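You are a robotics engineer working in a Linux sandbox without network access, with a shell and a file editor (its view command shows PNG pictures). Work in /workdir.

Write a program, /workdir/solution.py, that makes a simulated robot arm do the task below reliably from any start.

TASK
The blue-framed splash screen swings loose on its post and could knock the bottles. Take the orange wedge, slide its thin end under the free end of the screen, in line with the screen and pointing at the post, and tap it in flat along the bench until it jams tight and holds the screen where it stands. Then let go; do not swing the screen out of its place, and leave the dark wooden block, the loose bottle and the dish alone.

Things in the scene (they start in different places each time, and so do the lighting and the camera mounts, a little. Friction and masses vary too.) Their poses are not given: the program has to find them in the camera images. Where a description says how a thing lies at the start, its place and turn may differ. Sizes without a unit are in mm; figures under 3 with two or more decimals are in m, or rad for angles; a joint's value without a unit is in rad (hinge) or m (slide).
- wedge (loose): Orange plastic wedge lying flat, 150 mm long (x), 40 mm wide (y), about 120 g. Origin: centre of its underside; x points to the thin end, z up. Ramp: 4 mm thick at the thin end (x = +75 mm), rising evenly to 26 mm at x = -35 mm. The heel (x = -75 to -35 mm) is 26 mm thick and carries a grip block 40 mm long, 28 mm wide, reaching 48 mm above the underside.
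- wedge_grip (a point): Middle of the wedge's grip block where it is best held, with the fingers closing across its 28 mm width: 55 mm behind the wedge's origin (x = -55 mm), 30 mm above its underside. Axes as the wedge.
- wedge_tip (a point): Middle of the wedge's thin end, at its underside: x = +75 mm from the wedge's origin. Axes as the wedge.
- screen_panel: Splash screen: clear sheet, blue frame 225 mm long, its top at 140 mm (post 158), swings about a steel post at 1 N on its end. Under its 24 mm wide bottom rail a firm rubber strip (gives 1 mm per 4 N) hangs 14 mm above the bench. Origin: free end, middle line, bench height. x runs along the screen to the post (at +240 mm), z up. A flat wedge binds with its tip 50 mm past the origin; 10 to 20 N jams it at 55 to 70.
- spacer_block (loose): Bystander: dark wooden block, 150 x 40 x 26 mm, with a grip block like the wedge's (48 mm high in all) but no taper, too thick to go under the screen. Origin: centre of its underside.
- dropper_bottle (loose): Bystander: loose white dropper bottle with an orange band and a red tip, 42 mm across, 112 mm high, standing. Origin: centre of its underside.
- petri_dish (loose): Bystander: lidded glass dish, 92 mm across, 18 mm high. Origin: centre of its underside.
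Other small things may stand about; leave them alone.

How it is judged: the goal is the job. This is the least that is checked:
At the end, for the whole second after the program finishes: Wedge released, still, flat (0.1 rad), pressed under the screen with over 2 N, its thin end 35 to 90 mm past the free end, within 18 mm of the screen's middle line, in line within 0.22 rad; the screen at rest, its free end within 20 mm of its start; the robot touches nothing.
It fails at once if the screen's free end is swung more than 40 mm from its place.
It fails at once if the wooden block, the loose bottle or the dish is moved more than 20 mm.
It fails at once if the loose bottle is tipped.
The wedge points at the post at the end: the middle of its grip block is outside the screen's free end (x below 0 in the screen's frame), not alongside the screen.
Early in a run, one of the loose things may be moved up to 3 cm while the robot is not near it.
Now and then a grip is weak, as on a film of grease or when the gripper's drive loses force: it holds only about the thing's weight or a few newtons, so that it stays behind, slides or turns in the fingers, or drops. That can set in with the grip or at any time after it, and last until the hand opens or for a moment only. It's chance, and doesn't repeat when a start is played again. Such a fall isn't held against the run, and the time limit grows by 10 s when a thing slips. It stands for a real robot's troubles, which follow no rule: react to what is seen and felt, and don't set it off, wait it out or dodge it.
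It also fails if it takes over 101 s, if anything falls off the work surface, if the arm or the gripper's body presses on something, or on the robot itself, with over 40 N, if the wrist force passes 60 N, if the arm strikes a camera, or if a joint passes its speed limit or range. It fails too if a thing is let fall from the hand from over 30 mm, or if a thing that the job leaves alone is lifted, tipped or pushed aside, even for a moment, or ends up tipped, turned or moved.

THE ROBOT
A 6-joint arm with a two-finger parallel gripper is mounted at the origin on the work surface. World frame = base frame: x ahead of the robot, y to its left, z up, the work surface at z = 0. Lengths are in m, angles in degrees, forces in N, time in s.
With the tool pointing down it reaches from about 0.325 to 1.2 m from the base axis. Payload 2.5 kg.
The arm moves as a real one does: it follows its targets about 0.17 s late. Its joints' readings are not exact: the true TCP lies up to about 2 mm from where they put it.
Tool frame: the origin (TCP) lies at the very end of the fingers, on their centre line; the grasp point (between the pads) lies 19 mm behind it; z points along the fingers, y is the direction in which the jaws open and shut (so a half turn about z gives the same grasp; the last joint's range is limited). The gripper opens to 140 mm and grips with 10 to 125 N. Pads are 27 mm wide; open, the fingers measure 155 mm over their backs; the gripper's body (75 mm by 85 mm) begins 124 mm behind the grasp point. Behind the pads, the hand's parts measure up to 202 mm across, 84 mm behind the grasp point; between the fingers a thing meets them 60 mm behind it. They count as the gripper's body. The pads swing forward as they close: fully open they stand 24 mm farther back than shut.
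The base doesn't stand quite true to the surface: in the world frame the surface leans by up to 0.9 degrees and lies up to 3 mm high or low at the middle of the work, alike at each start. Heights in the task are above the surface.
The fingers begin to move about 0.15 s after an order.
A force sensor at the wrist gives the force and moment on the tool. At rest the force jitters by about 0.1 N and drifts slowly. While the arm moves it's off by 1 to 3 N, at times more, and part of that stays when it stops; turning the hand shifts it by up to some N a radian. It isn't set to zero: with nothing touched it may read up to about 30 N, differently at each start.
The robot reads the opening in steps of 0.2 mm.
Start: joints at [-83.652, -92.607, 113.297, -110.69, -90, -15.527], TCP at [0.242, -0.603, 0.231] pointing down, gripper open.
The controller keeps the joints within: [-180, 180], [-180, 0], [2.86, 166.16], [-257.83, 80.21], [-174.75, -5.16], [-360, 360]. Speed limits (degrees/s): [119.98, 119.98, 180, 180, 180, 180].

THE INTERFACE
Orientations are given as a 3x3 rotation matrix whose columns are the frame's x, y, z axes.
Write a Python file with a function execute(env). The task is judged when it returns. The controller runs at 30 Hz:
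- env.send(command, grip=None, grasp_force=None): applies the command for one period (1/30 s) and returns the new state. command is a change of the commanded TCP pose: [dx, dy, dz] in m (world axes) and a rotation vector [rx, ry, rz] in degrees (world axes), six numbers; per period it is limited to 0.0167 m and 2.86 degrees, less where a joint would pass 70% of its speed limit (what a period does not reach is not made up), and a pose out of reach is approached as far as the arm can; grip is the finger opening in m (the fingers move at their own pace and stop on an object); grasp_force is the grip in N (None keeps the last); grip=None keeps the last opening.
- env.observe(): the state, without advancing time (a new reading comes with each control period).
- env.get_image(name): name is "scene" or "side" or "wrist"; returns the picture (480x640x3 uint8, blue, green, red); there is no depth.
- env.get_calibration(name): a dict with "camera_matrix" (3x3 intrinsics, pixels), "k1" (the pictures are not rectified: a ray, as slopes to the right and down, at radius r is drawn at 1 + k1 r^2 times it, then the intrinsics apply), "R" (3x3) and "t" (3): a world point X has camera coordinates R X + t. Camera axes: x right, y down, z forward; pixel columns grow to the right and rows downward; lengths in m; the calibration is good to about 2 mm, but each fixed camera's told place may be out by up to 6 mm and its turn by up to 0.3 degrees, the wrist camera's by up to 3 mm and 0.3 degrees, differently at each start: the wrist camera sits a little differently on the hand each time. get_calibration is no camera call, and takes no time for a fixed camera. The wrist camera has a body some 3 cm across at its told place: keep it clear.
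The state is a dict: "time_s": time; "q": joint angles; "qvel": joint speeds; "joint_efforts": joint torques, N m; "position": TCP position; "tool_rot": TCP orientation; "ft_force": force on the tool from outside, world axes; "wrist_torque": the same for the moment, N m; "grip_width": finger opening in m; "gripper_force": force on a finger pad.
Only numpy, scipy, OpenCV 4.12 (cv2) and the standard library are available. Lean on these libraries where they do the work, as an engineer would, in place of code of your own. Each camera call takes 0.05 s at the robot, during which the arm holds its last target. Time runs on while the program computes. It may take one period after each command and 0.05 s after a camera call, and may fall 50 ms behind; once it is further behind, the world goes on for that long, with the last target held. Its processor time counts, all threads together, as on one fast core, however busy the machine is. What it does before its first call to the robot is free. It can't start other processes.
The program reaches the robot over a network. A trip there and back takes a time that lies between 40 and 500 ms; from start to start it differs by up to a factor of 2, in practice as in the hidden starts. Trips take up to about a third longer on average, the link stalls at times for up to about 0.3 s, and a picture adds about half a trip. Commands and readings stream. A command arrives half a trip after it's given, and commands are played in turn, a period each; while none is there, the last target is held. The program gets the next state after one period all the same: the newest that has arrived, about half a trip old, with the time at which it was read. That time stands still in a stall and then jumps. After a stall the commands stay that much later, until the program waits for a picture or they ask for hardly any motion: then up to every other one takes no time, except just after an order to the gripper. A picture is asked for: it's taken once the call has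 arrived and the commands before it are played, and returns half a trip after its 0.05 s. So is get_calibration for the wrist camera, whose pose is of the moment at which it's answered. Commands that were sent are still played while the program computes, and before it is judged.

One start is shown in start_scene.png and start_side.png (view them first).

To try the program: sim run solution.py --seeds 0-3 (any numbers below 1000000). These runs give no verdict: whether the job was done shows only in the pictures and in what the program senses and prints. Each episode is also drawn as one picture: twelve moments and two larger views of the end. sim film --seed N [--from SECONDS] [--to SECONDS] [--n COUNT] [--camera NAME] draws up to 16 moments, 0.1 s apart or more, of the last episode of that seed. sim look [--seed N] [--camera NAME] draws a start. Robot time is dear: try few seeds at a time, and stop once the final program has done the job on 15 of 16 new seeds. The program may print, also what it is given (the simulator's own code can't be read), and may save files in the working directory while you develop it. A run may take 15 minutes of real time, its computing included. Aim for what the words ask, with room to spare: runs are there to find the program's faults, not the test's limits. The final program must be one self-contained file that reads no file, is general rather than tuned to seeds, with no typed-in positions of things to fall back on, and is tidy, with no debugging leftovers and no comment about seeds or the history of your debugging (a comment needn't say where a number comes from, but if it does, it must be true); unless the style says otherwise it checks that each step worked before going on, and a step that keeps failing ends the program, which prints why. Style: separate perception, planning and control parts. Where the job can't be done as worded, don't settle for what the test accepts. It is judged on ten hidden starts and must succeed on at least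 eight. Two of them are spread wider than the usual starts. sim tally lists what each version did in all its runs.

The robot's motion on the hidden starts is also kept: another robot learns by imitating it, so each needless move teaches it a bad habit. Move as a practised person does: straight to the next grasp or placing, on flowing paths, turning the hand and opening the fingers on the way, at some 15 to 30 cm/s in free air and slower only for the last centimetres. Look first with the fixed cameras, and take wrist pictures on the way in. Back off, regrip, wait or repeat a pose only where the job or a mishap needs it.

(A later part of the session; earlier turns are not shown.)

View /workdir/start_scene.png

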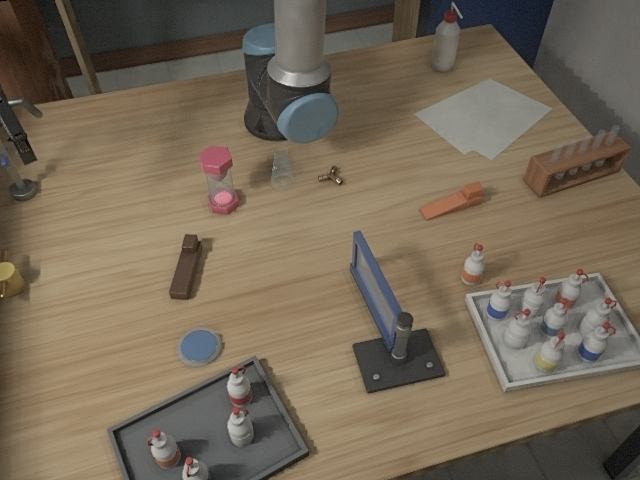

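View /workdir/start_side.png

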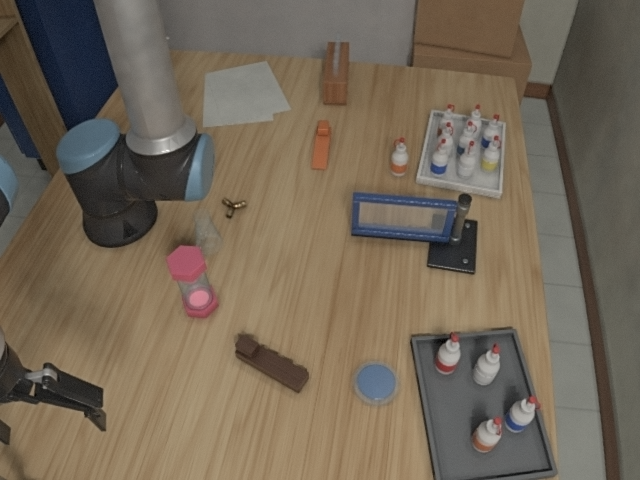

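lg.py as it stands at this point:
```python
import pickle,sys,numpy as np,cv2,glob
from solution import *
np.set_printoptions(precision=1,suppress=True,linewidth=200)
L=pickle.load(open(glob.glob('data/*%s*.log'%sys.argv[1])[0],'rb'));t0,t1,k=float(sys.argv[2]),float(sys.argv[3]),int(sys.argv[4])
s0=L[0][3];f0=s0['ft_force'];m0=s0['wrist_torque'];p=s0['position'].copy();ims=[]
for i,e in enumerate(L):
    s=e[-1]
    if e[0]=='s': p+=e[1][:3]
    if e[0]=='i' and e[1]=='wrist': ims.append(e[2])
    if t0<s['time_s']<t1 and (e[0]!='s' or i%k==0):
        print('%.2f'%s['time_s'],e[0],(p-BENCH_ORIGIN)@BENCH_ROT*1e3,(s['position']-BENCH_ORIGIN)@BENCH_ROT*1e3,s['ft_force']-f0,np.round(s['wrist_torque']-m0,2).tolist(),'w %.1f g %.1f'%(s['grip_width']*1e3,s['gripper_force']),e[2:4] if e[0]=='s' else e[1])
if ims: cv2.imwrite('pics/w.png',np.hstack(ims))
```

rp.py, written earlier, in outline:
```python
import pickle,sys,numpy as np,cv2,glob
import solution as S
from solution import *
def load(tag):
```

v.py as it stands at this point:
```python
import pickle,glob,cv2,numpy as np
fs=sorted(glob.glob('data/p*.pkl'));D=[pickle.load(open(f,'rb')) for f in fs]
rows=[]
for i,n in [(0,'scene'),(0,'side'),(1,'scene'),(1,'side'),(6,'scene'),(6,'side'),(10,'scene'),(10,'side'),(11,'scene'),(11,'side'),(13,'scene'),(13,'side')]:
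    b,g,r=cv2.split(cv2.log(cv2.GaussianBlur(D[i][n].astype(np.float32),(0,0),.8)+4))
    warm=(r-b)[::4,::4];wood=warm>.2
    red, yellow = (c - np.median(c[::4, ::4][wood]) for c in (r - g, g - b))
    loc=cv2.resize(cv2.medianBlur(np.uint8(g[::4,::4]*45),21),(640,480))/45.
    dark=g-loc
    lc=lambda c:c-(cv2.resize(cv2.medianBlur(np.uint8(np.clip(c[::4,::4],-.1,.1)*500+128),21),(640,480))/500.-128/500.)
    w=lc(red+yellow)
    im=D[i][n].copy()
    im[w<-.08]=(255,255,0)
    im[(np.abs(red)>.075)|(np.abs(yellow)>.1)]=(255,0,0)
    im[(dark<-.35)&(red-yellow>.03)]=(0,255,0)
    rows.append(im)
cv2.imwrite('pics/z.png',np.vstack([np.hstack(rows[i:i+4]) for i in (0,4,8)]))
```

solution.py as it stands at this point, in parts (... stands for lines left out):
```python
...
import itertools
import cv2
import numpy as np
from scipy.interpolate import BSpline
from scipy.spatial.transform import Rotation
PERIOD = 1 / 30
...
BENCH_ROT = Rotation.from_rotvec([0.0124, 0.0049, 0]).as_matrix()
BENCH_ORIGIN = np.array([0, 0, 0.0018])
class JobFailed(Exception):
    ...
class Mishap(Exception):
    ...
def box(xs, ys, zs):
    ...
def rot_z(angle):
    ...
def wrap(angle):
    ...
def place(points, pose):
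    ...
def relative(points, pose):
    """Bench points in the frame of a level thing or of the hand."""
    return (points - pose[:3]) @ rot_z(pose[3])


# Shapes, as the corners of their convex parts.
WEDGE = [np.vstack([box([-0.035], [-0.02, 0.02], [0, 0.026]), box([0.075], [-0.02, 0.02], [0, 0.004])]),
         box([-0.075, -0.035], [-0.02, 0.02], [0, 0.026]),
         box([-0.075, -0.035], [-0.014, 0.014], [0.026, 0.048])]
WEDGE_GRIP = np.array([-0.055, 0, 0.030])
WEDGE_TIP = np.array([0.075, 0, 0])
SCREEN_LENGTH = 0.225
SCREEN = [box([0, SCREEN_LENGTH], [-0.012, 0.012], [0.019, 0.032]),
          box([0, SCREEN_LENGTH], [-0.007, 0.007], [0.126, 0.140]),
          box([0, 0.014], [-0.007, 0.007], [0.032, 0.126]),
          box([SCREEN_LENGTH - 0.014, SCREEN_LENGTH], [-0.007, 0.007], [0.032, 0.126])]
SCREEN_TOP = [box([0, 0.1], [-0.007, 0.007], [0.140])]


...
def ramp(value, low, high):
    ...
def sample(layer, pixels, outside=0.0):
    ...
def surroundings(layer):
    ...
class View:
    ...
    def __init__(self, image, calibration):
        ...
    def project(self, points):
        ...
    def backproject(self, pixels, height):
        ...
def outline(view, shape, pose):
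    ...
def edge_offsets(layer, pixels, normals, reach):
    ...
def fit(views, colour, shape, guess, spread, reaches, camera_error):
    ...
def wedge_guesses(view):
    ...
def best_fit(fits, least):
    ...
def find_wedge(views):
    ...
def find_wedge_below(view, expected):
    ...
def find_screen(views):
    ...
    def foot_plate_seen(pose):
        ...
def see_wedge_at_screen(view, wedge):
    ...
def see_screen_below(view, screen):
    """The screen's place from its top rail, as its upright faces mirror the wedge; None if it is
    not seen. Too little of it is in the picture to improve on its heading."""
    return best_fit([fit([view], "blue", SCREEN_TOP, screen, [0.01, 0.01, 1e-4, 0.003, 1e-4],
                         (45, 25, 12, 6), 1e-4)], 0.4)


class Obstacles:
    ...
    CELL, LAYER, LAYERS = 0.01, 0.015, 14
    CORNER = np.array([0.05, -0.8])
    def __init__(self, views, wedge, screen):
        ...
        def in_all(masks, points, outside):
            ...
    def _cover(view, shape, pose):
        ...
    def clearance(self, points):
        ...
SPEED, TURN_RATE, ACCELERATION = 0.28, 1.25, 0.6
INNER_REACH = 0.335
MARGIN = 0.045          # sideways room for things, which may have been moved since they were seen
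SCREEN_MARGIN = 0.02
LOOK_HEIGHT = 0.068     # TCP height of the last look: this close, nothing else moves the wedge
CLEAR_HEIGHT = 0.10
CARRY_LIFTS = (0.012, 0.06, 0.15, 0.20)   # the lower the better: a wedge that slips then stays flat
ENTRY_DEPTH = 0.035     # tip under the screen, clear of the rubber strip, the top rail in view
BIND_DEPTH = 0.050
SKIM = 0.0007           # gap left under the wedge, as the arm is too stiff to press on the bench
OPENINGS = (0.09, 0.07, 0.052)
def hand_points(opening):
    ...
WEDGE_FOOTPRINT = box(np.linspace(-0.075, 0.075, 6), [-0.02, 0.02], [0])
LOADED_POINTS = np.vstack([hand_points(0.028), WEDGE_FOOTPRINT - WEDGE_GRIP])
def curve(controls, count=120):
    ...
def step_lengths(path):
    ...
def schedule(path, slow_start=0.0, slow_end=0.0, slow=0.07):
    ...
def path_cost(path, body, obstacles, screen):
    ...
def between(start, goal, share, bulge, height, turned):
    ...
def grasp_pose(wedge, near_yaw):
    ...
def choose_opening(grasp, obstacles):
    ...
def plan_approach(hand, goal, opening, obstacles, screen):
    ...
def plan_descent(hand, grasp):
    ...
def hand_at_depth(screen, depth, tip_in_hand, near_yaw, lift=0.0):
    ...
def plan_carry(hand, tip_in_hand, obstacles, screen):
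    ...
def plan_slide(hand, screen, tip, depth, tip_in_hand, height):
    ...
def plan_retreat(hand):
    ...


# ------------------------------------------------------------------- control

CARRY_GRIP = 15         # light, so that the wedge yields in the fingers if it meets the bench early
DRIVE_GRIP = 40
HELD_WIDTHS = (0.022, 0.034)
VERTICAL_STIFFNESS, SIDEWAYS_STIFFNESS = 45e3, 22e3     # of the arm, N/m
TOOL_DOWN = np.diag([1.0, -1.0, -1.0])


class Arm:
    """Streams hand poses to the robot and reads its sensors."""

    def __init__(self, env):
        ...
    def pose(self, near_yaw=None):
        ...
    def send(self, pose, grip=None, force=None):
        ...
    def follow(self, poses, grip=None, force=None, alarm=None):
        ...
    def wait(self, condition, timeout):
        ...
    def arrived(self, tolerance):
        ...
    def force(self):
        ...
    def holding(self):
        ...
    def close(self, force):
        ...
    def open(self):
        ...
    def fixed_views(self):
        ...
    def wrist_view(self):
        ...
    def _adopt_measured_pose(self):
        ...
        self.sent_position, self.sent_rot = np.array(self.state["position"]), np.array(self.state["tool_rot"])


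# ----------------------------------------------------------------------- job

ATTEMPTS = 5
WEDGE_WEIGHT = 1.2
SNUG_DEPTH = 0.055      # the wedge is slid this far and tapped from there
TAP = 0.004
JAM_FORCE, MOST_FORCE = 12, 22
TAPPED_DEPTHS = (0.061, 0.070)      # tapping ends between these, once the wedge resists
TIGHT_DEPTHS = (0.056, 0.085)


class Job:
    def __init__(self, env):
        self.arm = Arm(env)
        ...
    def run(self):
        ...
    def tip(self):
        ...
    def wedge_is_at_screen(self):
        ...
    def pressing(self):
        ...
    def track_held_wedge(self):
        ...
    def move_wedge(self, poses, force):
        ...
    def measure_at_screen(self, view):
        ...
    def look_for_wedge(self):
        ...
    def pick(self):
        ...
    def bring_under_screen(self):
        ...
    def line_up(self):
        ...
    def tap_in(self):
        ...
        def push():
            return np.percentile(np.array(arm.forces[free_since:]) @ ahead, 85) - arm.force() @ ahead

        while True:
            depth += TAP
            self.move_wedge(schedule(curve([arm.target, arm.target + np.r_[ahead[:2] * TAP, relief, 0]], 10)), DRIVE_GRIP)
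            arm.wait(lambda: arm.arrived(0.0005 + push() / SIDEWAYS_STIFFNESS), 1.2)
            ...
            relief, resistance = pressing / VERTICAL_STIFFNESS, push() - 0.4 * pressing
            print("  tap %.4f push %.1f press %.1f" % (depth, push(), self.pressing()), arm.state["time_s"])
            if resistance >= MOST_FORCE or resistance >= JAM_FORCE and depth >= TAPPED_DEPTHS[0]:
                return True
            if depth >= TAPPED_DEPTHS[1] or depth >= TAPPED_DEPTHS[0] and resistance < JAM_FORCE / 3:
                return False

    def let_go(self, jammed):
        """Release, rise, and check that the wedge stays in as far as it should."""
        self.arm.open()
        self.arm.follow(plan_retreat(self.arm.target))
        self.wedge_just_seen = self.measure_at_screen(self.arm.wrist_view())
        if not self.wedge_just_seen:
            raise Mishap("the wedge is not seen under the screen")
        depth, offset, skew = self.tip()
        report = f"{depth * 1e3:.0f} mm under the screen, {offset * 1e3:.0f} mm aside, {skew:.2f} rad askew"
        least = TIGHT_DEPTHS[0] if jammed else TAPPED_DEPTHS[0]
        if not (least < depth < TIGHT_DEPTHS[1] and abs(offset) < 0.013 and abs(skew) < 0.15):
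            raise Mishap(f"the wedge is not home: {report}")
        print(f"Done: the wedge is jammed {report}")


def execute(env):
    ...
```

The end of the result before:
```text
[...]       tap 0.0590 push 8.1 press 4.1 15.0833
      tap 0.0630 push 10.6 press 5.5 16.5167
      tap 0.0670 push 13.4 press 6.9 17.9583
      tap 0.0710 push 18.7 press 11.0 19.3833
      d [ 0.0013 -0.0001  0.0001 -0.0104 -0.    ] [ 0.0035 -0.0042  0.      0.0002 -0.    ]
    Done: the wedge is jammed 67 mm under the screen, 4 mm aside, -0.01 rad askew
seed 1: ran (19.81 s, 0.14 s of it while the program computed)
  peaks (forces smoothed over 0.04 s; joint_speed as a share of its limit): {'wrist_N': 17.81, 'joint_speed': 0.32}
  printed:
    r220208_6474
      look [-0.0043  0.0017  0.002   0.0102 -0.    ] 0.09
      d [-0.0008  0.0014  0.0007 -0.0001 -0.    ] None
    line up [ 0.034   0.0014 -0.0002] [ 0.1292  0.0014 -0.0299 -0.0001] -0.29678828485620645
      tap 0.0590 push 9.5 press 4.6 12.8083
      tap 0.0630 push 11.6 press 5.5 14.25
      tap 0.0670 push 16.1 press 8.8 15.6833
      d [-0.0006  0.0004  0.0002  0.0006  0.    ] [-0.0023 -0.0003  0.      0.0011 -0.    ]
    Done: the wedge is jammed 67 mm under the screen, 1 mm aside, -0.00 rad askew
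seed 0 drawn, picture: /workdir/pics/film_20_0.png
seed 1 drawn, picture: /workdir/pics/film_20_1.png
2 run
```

```bash
cd /workdir; python3 lg.py 6473 12.3 21 4; cat > v.py <<'E'
from rp import *
T=[]
for tag in ('6473','6474'):
    V=load(tag);s=find_screen(V[:2])
    for v in V[3:5]:
        w=np.r_[v.hand[:2]+rot_z(v.hand[3])[:2,0]*.055,0,v.hand[3],0];w=see_wedge_at_screen(v,w)
        s2,q=fit([v], "blue", SCREEN_TOP, s, [0.01, 0.01, 1e-4, 0.003, 1e-4],(45, 25, 12, 6), 1e-4);print(s2-s,q)
        T+=[np.vstack([draw(v,[(WEDGE,w),(SCREEN_TOP,s2)]),draw(v,[(SCREEN_TOP,s)],v.blue)[:500]])]
cv2.imwrite('pics/z.png',np.hstack(T))
E
python3 v.py
```

View /workdir/pics/z.png

```text
12.42 s [489.8 -22.1  30.7] [471.1 -23.   30.8] [-3.  -0.2 -1.4] [-0.17, 0.02, -0.07] w 27.3 g 15.4 (None, None)
13.01 i [489.8 -22.1  30.7] [489.7 -22.1  30.6] [-2.2 -1.1 -1.1] [-0.15, -0.01, -0.08] w 27.3 g 15.5 wrist
13.16 s [492.6 -21.8  30.9] [489.7 -22.1  30.6] [-2.3 -1.1 -1.1] [-0.15, -0.0, -0.08] w 27.3 g 15.5 (0.0, 40)
13.28 s [499.2 -21.4  31. ] [489.7 -22.1  30.6] [-2.3 -1.1 -1.1] [-0.16, 0.0, -0.08] w 27.3 g 15.5 (0.0, 40)
13.43 s [505.9 -21.   31. ] [489.8 -22.1  30.7] [-2.5 -0.9 -0.7] [-0.14, 0.03, -0.06] w 25.6 g 46.6 (0.0, 40)
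13.54 s [511.6 -20.7  31. ] [491.1 -21.9  30.7] [-3.  -0.5 -1.2] [-0.16, 0.07, -0.07] w 25.6 g 46.5 (0.0, 40)
13.70 s [512.3 -20.7  31. ] [496.7 -21.5  30.8] [-2.4 -1.  -1.5] [-0.16, 0.03, -0.08] w 25.6 g 46.5 (0.0, 40)
13.82 s [515.7 -20.5  31. ] [502.3 -21.2  30.9] [-2.7 -1.4 -1.5] [-0.16, 0.02, -0.08] w 25.6 g 46.5 (0.0, 40)
13.96 s [516.2 -20.5  31. ] [508.5 -20.8  31. ] [-4.  -1.2 -1.5] [-0.17, 0.45, -0.08] w 25.6 g 46.5 (None, None)
14.08 s [516.2 -20.5  31. ] [510.9 -20.6  30.8] [-5.2 -1.  -0.8] [-0.2, 0.99, -0.08] w 25.6 g 46.5 (None, None)
14.19 s [516.2 -20.5  31. ] [512.4 -20.5  30.7] [-6.6 -1.3 -0.7] [-0.19, 1.41, -0.07] w 25.6 g 46.6 (None, None)
14.31 s [516.2 -20.5  31. ] [514.4 -20.4  30.7] [-8.  -1.3  0.6] [-0.18, 1.91, -0.07] w 25.6 g 46.7 (None, None)
14.47 s [516.2 -20.5  31. ] [515.3 -20.3  30.6] [-9.  -1.6  1.7] [-0.18, 2.25, -0.07] w 25.6 g 46.8 (None, None)
14.62 s [516.2 -20.5  31. ] [515.4 -20.4  30.6] [-9.9 -1.7  2.6] [-0.2, 2.58, -0.06] w 25.6 g 46.9 (None, None)
14.74 s [516.2 -20.5  31. ] [515.4 -20.3  30.6] [-10.3  -1.7   2.8] [-0.2, 2.67, -0.07] w 25.6 g 46.9 (None, None)
14.89 s [516.2 -20.5  31. ] [515.4 -20.3  30.6] [-10.4  -1.7   3.1] [-0.2, 2.69, -0.05] w 25.6 g 46.9 (None, None)
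14.98 s [516.2 -20.5  31. ] [515.4 -20.4  30.6] [-10.4  -1.7   3. ] [-0.2, 2.7, -0.05] w 25.6 g 46.9 (None, None)
15.17 s [516.7 -20.5  31.1] [515.4 -20.3  30.6] [-9.2 -1.6  1.5] [-0.22, 2.28, -0.07] w 25.6 g 46.8 (0.0, 40)
15.27 s [520.1 -20.3  31.1] [515.4 -20.4  30.6] [-9.3 -1.7  1.8] [-0.21, 2.33, -0.07] w 25.6 g 46.8 (0.0, 40)
15.43 s [520.2 -20.3  31.1] [515.4 -20.4  30.7] [-9.3 -1.7  1.9] [-0.2, 2.34, -0.06] w 25.6 g 46.8 (None, None)
15.53 s [520.2 -20.3  31.1] [515.5 -20.3  30.6] [-9.8 -1.8  2.2] [-0.23, 2.48, -0.06] w 25.6 g 46.8 (None, None)
15.70 s [520.2 -20.3  31.1] [517.3 -20.2  30.6] [-10.6  -1.6   2.4] [-0.18, 2.82, -0.06] w 25.6 g 46.9 (None, None)
15.82 s [520.2 -20.3  31.1] [518.6 -20.2  30.6] [-12.   -1.6   3.6] [-0.17, 3.28, -0.06] w 25.6 g 47.0 (None, None)
15.96 s [520.2 -20.3  31.1] [519.1 -20.1  30.6] [-13.1  -1.7   4.6] [-0.2, 3.61, -0.06] w 25.6 g 47.1 (None, None)
16.06 s [520.2 -20.3  31.1] [519.1 -20.1  30.6] [-11.8  -1.7   3.5] [-0.17, 3.25, -0.05] w 25.6 g 47.0 (None, None)
16.20 s [520.2 -20.3  31.1] [519.2 -20.1  30.6] [-12.8  -1.8   4.2] [-0.19, 3.52, -0.06] w 25.6 g 47.0 (None, None)
16.37 s [520.2 -20.3  31.1] [519.2 -20.1  30.6] [-12.9  -1.8   4.4] [-0.2, 3.54, -0.05] w 25.6 g 47.0 (None, None)
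16.48 s [520.2 -20.3  31.1] [519.2 -20.1  30.6] [-12.8  -1.8   4.3] [-0.2, 3.53, -0.06] w 25.6 g 47.0 (None, None)
16.58 s [521.7 -20.2  31.2] [519.2 -20.1  30.6] [-12.9  -1.7   4.4] [-0.2, 3.53, -0.06] w 25.6 g 47.0 (0.0, 40)
16.76 s [524.2 -20.1  31.3] [519.2 -20.1  30.6] [-12.9  -1.7   4.3] [-0.2, 3.54, -0.05] w 25.6 g 47.0 (0.0, 40)
16.88 s [524.2 -20.1  31.3] [519.2 -20.1  30.6] [-12.9  -1.8   4.4] [-0.21, 3.57, -0.05] w 25.6 g 47.0 (None, None)
17.02 s [524.2 -20.1  31.3] [520.  -20.1  30.6] [-13.8  -1.9   4.8] [-0.2, 3.77, -0.06] w 25.6 g 47.1 (None, None)
17.16 s [524.2 -20.1  31.3] [522.  -20.   30.6] [-15.   -1.7   5.5] [-0.18, 4.27, -0.05] w 25.6 g 47.1 (None, None)
17.30 s [524.2 -20.1  31.3] [522.7 -19.9  30.6] [-16.   -2.1   6.1] [-0.18, 4.57, -0.05] w 25.6 g 47.2 (None, None)
17.43 s [524.2 -20.1  31.3] [522.8 -19.9  30.6] [-17.5  -2.2   7.8] [-0.19, 5.13, -0.05] w 25.6 g 47.4 (None, None)
17.57 s [524.2 -20.1  31.3] [522.9 -19.9  30.6] [-15.8  -2.2   5.7] [-0.22, 4.52, -0.06] w 25.6 g 47.1 (None, None)
17.65 s [524.2 -20.1  31.3] [522.9 -19.9  30.6] [-15.9  -2.3   5.8] [-0.22, 4.55, -0.05] w 25.6 g 47.1 (None, None)
17.82 s [524.2 -20.1  31.3] [522.9 -19.9  30.6] [-15.8  -2.3   5.9] [-0.22, 4.56, -0.06] w 25.6 g 47.1 (None, None)
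17.96 s [524.2 -20.1  31.3] [522.9 -19.9  30.6] [-15.9  -2.3   5.9] [-0.22, 4.56, -0.06] w 25.6 g 47.1 (None, None)
18.07 s [526.8 -20.   31.4] [522.9 -19.9  30.6] [-15.9  -2.1   6. ] [-0.22, 4.56, -0.05] w 25.6 g 47.1 (0.0, 40)
18.23 s [528.2 -19.9  31.4] [522.9 -19.9  30.6] [-15.9  -2.3   5.9] [-0.22, 4.56, -0.05] w 25.6 g 47.1 (None, None)
18.35 s [528.2 -19.9  31.4] [522.9 -19.9  30.6] [-16.4  -2.3   6.6] [-0.23, 4.74, -0.05] w 25.6 g 47.2 (None, None)
18.49 s [528.2 -19.9  31.4] [524.3 -19.8  30.6] [-17.1  -2.2   6.2] [-0.2, 4.99, -0.06] w 25.6 g 47.2 (None, None)
18.62 s [528.2 -19.9  31.4] [525.9 -19.7  30.6] [-18.6  -2.    7.2] [-0.19, 5.48, -0.04] w 25.6 g 47.3 (None, None)
18.73 s [528.2 -19.9  31.4] [526.4 -19.7  30.6] [-19.1  -2.2   7.8] [-0.2, 5.69, -0.04] w 25.6 g 47.3 (None, None)
18.88 s [528.2 -19.9  31.4] [526.5 -19.7  30.6] [-20.9  -2.4   9.7] [-0.2, 6.3, -0.04] w 25.6 g 47.5 (None, None)
19.01 s [528.2 -19.9  31.4] [526.5 -19.7  30.6] [-21.2  -2.4   9.8] [-0.21, 6.39, -0.03] w 25.6 g 47.5 (None, None)
19.16 s [528.2 -19.9  31.4] [526.5 -19.7  30.6] [-21.3  -2.4   9.9] [-0.21, 6.41, -0.03] w 25.6 g 47.5 (None, None)
19.28 s [528.2 -19.9  31.4] [526.5 -19.6  30.6] [-21.4  -2.4   9.9] [-0.21, 6.4, -0.05] w 25.6 g 47.5 (None, None)
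19.43 s [528.2 -19.9  31.4] [526.5 -19.6  30.6] [-21.3  -2.4   9.9] [-0.21, 6.41, -0.04] w 25.6 g 47.5 (0.052, None)
19.54 s [528.2 -19.9  31.4] [526.5 -19.7  30.6] [-21.3  -2.5  10. ] [-0.21, 6.4, -0.04] w 25.6 g 47.5 (None, None)
19.66 s [528.2 -19.9  31.4] [526.5 -19.7  30.6] [-21.3  -2.3   9.9] [-0.21, 6.41, -0.04] w 25.6 g 47.5 (None, None)
19.78 s [528.2 -19.9  31.4] [526.5 -19.7  30.6] [-21.1  -2.3   9.9] [-0.21, 6.41, -0.04] w 25.6 g 47.5 (None, None)
19.96 s [528.2 -19.9  31.7] [528.  -19.8  31.3] [-2.1 -1.1  0.5] [-0.17, -0.05, -0.08] w 48.1 g 0.0 (None, None)
20.07 s [528.2 -19.9  37. ] [528.2 -19.9  31.4] [-2.2 -1.  -0. ] [-0.17, -0.02, -0.08] w 52.0 g 0.0 (None, None)
20.21 s [528.2 -19.9  53. ] [528.2 -19.9  31.4] [-2.3 -0.8  0. ] [-0.16, -0.03, -0.08] w 52.0 g 0.0 (None, None)
20.36 s [528.2 -19.9  76.9] [528.2 -19.9  31.6] [-2.4 -0.9 -0.2] [-0.16, -0.03, -0.07] w 52.0 g 0.0 (None, None)
20.48 s [528.2 -19.9  93.6] [528.  -19.9  33.8] [-2.6 -1.  -0.6] [-0.17, -0.03, -0.08] w 52.0 g 0.0 (None, None)
20.62 s [528.2 -19.9  99.6] [527.9 -19.8  44.4] [-1.9 -1.5 -1.6] [-0.16, -0.02, -0.08] w 52.0 g 0.0 (None, None)
20.76 s [528.2 -19.9 100. ] [528.2 -19.9  63.6] [-3.1 -1.  -1.7] [-0.17, -0.02, -0.08] w 52.0 g 0.0 (None, None)
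20.88 s [528.2 -19.9 100. ] [528.5 -20.   81.1] [-1.7 -1.5  0.6] [-0.15, -0.02, -0.08] w 52.0 g 0.0 (None, None)
[ 0.0039 -0.0046  0.      0.      0.    ] 0.3888888888888889
[ 0.0035 -0.0042  0.      0.0002 -0.    ] 0.8210526315789474
[-0.0016 -0.0014  0.      0.     -0.    ] 0.2916666666666667
[-0.0023 -0.0003  0.      0.0011 -0.    ] 0.574468085106383
```

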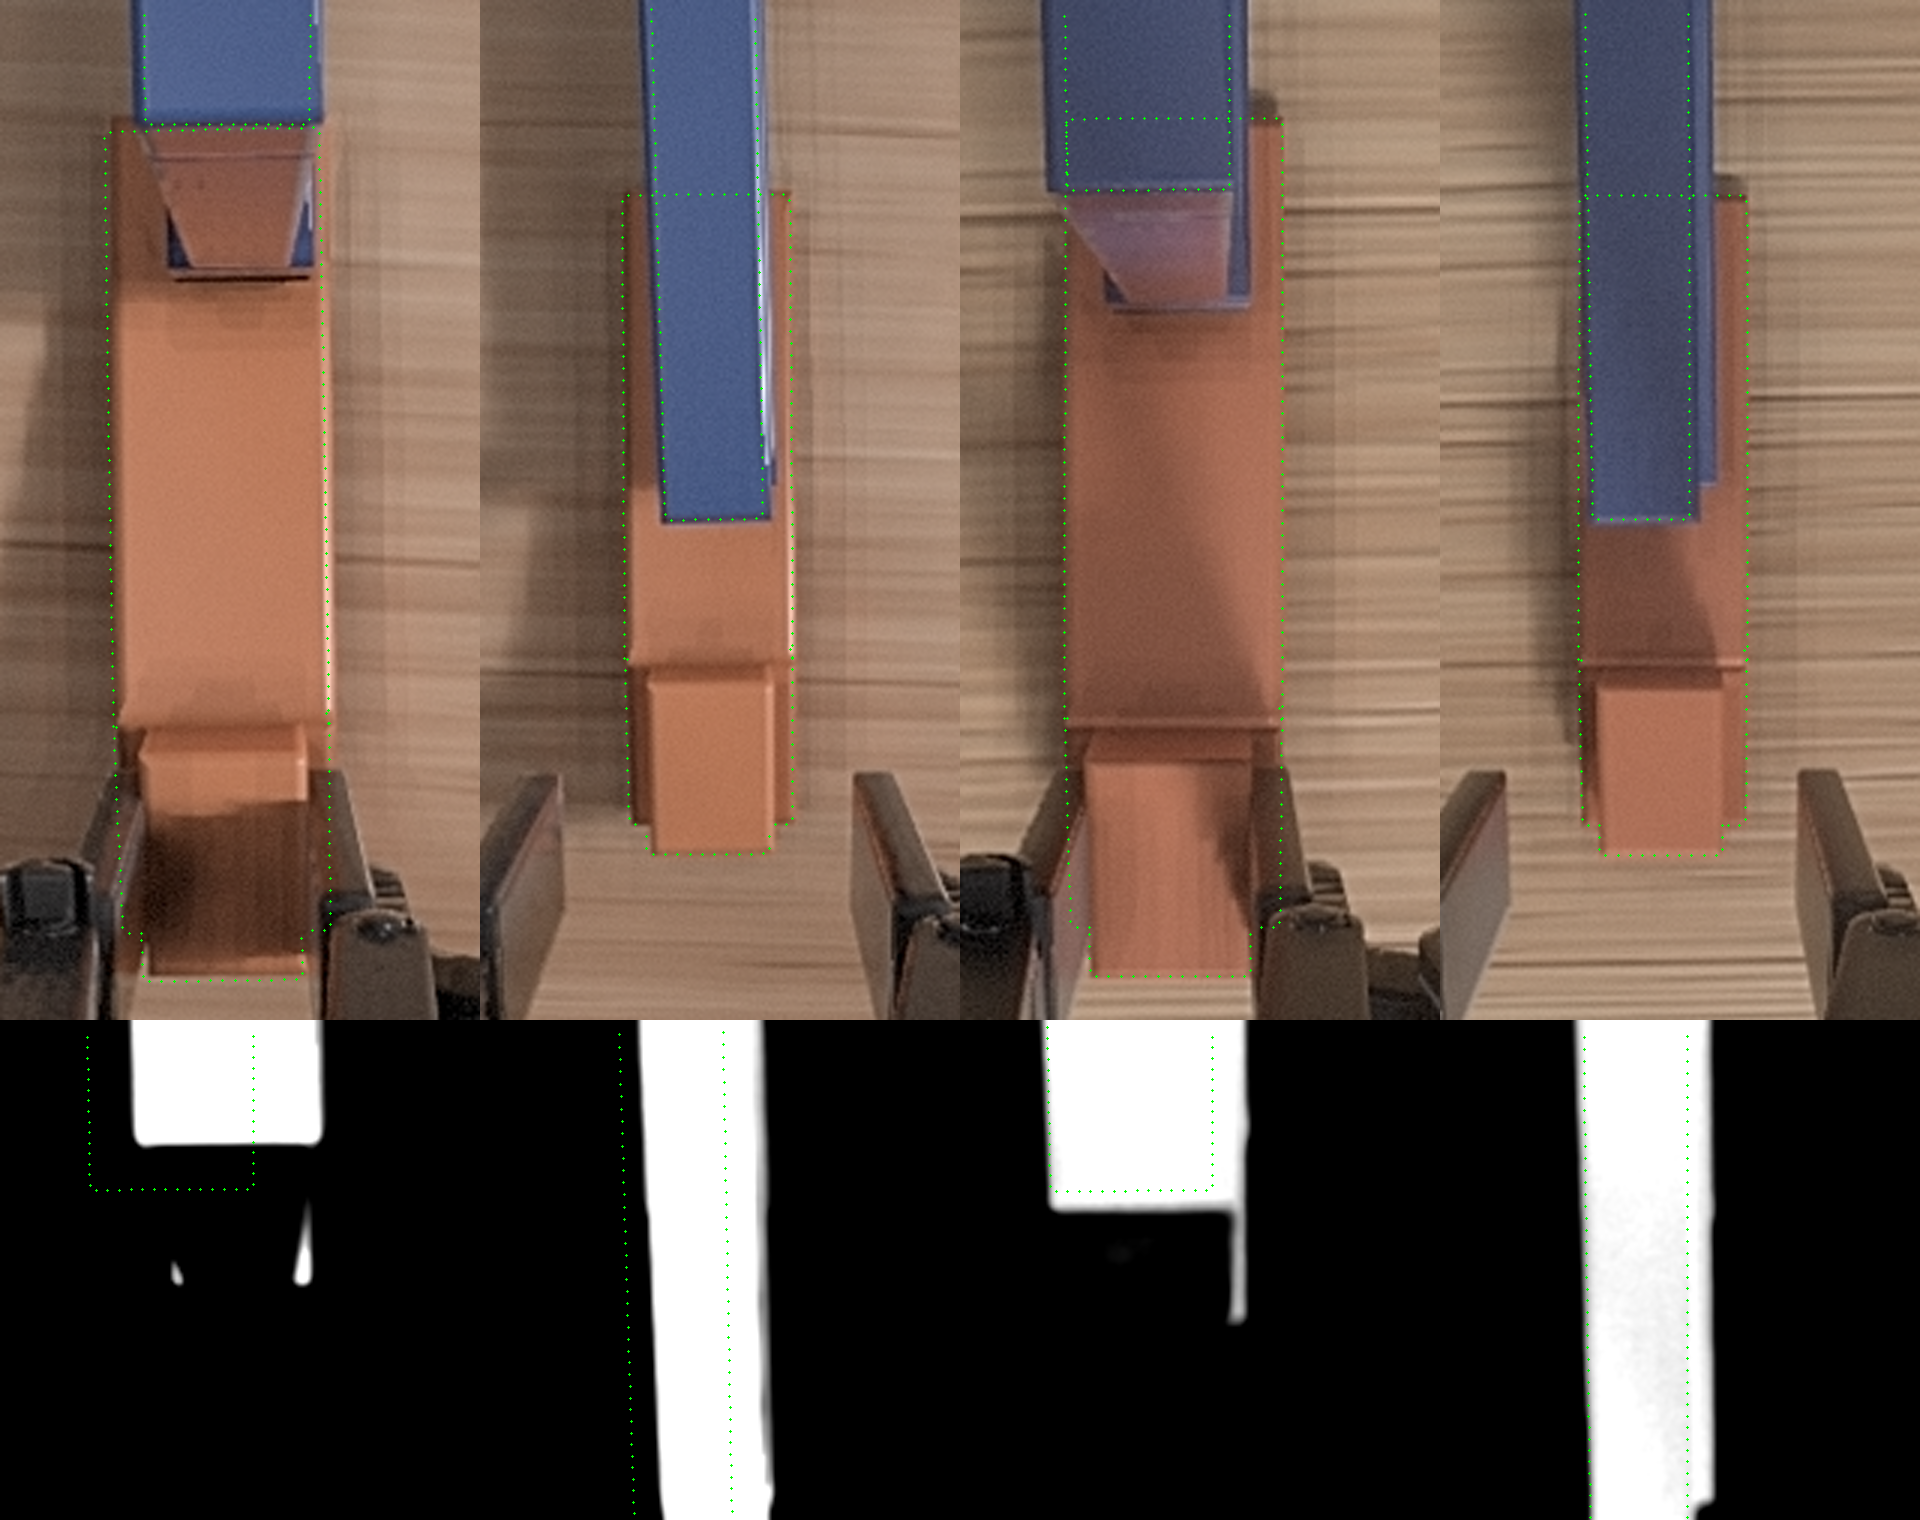

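```bash
cd /workdir; cat > ed.py <<'E'
s=open('solution.py').read()
def rep(a,b,n=1):
    global s
    assert s.count(a)==n,(a,s.count(a))
    s=s.replace(a,b)
def cut(a,b,new):
    global s
    i=s.index(a);j=s.index(b,i);s=s[:i]+new+s[j:]
def save():
    open('solution.py','w').write(s);open('dev.py','w').write(s+open('wrap.txt').read())
E
cat > e1.py <<'E'
from ed import *
rep("[-0.007, 0.007]","[-0.008, 0.008]",4)
rep("(45, 25, 12, 6), 1e-4)], 0.4)","(45, 25, 14, 10), 1e-4)], 0.35)")
rep("45e3, 22e3","45e3, 10e3")
rep("SNUG_DEPTH = 0.055","SNUG_DEPTH = 0.056")
rep("JAM_FORCE, MOST_FORCE = 12, 22","JAM_FORCE, MOST_FORCE = 12, 25")
rep("(0.061, 0.070) ","(0.061, 0.067) ")
cut("            arm.wait(lambda: arm.arrived(0.0005","    def let_go",'''            arm.wait(lambda: (arm.target - arm.pose())[:3] @ ahead < 0.0004 + push() / SIDEWAYS_STIFFNESS, 1.2)
            self.track_held_wedge()
            force, relief = push(), max(self.pressing(), 0) / VERTICAL_STIFFNESS
            print("  tap %.4f push %.1f press %.1f" % (depth, push(), self.pressing()), arm.state["time_s"])
            if force >= MOST_FORCE or force >= JAM_FORCE and depth >= TAPPED_DEPTHS[0]:
                return True
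            if depth >= TAPPED_DEPTHS[1] or depth >= TAPPED_DEPTHS[0] and force < JAM_FORCE / 3:
                return False

''')
save()
E
python3 e1.py; sim run dev.py --seeds 2-7
```

```text
seed 2: stopped at 8.97 s: the force at the wrist passed 60 N (8.97 s, 0.12 s of it while the program computed)
  peaks (forces smoothed over 0.04 s; joint_speed as a share of its limit): {'wrist_N': 60.01, 'joint_speed': 0.29}
  printed:
    r220275_7801
      look [ 0.0102  0.0028  0.001  -0.0109 -0.    ] 0.09
seed 3: ran (20.26 s, 0.15 s of it while the program computed)
  peaks (forces smoothed over 0.04 s; joint_speed as a share of its limit): {'wrist_N': 18.17, 'joint_speed': 0.34}
  printed:
    r220275_7807
      look [ 0.0174 -0.0005  0.0009  0.0054  0.    ] 0.09
      d [-0.0022  0.001  -0.      0.0071 -0.    ] [-0.0026 -0.0007  0.      0.0002 -0.    ]
    line up [0.0348 0.0023 0.0069] [ 0.1276  0.0011 -0.0306  0.0071] -0.05628518245627867
      tap 0.0600 push 8.6 press 4.1 14.2667
      tap 0.0640 push 11.7 press 6.6 15.2333
      tap 0.0680 push 14.3 press 8.6 16.2333
      d [-0.0002  0.0002  0.0002 -0.0013 -0.    ] [-0.0006  0.0002  0.     -0.0005 -0.    ]
    Done: the wedge is jammed 67 mm under the screen, 0 mm aside, -0.00 rad askew
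seed 4: ran (18.08 s, 0.17 s of it while the program computed)
  peaks (forces smoothed over 0.04 s; joint_speed as a share of its limit): {'wrist_N': 14.81, 'joint_speed': 0.31}
  printed:
    r220275_7806
      look [ 0.025  -0.0051  0.      0.015   0.    ] 0.09
      d [-0.003  -0.0002 -0.     -0.0098  0.    ] [ 0.0042 -0.0033 -0.      0.0002  0.    ]
    line up [ 0.0275  0.0021 -0.01  ] [ 0.127  -0.001  -0.0306 -0.0098] -0.2202504959464222
      tap 0.0600 push 8.3 press 2.4 13.3833
      tap 0.0640 push 12.0 press 5.7 14.2333
      d [-0.0004  0.0004 -0.      0.009  -0.    ] [ 0.0006 -0.0004  0.      0.0015 -0.    ]
    Done: the wedge is jammed 61 mm under the screen, 1 mm aside, 0.01 rad askew
seed 5: ran (17.62 s, 0.14 s of it while the program computed)
  peaks (forces smoothed over 0.04 s; joint_speed as a share of its limit): {'wrist_N': 15.11, 'joint_speed': 0.44}
  printed:
    r220275_7805
      look [-0.0002 -0.0001  0.0013  0.012   0.    ] 0.09
      d [ 0.0001 -0.0015  0.0006  0.0007 -0.    ] [ 0.0036 -0.0042  0.      0.0001  0.    ]
    line up [0.0307 0.0017 0.0006] [ 0.1305 -0.0014 -0.03    0.0007] 0.11842588172258095
      tap 0.0600 push 7.2 press 2.6 12.6833
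      tap 0.0640 push 9.8 press 4.4 13.4083
      tap 0.0680 push 12.8 press 6.1 14.1583
      d [-0.0003  0.0004  0.0003 -0.0047 -0.    ] [ 0.0003 -0.0003  0.      0.0001 -0.    ]
    Done: the wedge is jammed 66 mm under the screen, 0 mm aside, -0.00 rad askew
seed 6: ran (17.26 s, 0.12 s of it while the program computed)
  peaks (forces smoothed over 0.04 s; joint_speed as a share of its limit): {'wrist_N': 15.47, 'joint_speed': 0.36}
  printed:
    r220287_8337
      look [-0.0037 -0.0003  0.0021  0.0021  0.    ] 0.09
      d [-0.0004  0.0001 -0.0003  0.0042  0.    ] [ 0.0001 -0.0075 -0.      0.001   0.    ]
    line up [0.0359 0.0079 0.0032] [ 0.1296  0.0005 -0.0309  0.0042] 0.8669523704681019
      tap 0.0600 push 9.6 press 3.4 12.475
      tap 0.0640 push 12.6 press 4.9 13.3167
      d [-0.0006  0.0004  0.0002  0.0123  0.    ] [-0.001  -0.0004  0.      0.0016 -0.    ]
    Done: the wedge is jammed 63 mm under the screen, 2 mm aside, 0.01 rad askew
seed 7: ran (18.52 s, 0.08 s of it while the program computed)
  peaks (forces smoothed over 0.04 s; joint_speed as a share of its limit): {'wrist_N': 16.99, 'joint_speed': 0.45}
  printed:
    r220294_8715
      look [ 0.0031 -0.0024  0.0031 -0.0002  0.    ] 0.09
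      d [-0.0013  0.0017 -0.0004  0.01    0.    ] [ 0.004  -0.0053 -0.      0.0003  0.    ]
    line up [0.0284 0.0068 0.0097] [ 0.1284  0.0022 -0.031   0.01  ] -0.08185095264736186
      tap 0.0600 push 9.1 press 4.9 13.75
      tap 0.0640 push 12.6 press 7.3 14.6583
      d [-0.0002  0.0003  0.0001  0.0082 -0.    ] [-0.0003 -0.0008  0.     -0.0002 -0.    ]
    Done: the wedge is jammed 62 mm under the screen, 2 mm aside, 0.01 rad askew
seed 2 drawn, picture: /workdir/pics/film_26_2.png
seed 3 drawn, picture: /workdir/pics/film_26_3.png
seed 4 drawn, picture: /workdir/pics/film_26_4.png
seed 5 drawn, picture: /workdir/pics/film_26_5.png
seed 6 drawn, picture: /workdir/pics/film_26_6.png
seed 7 drawn, picture: /workdir/pics/film_26_7.png
6 run
```

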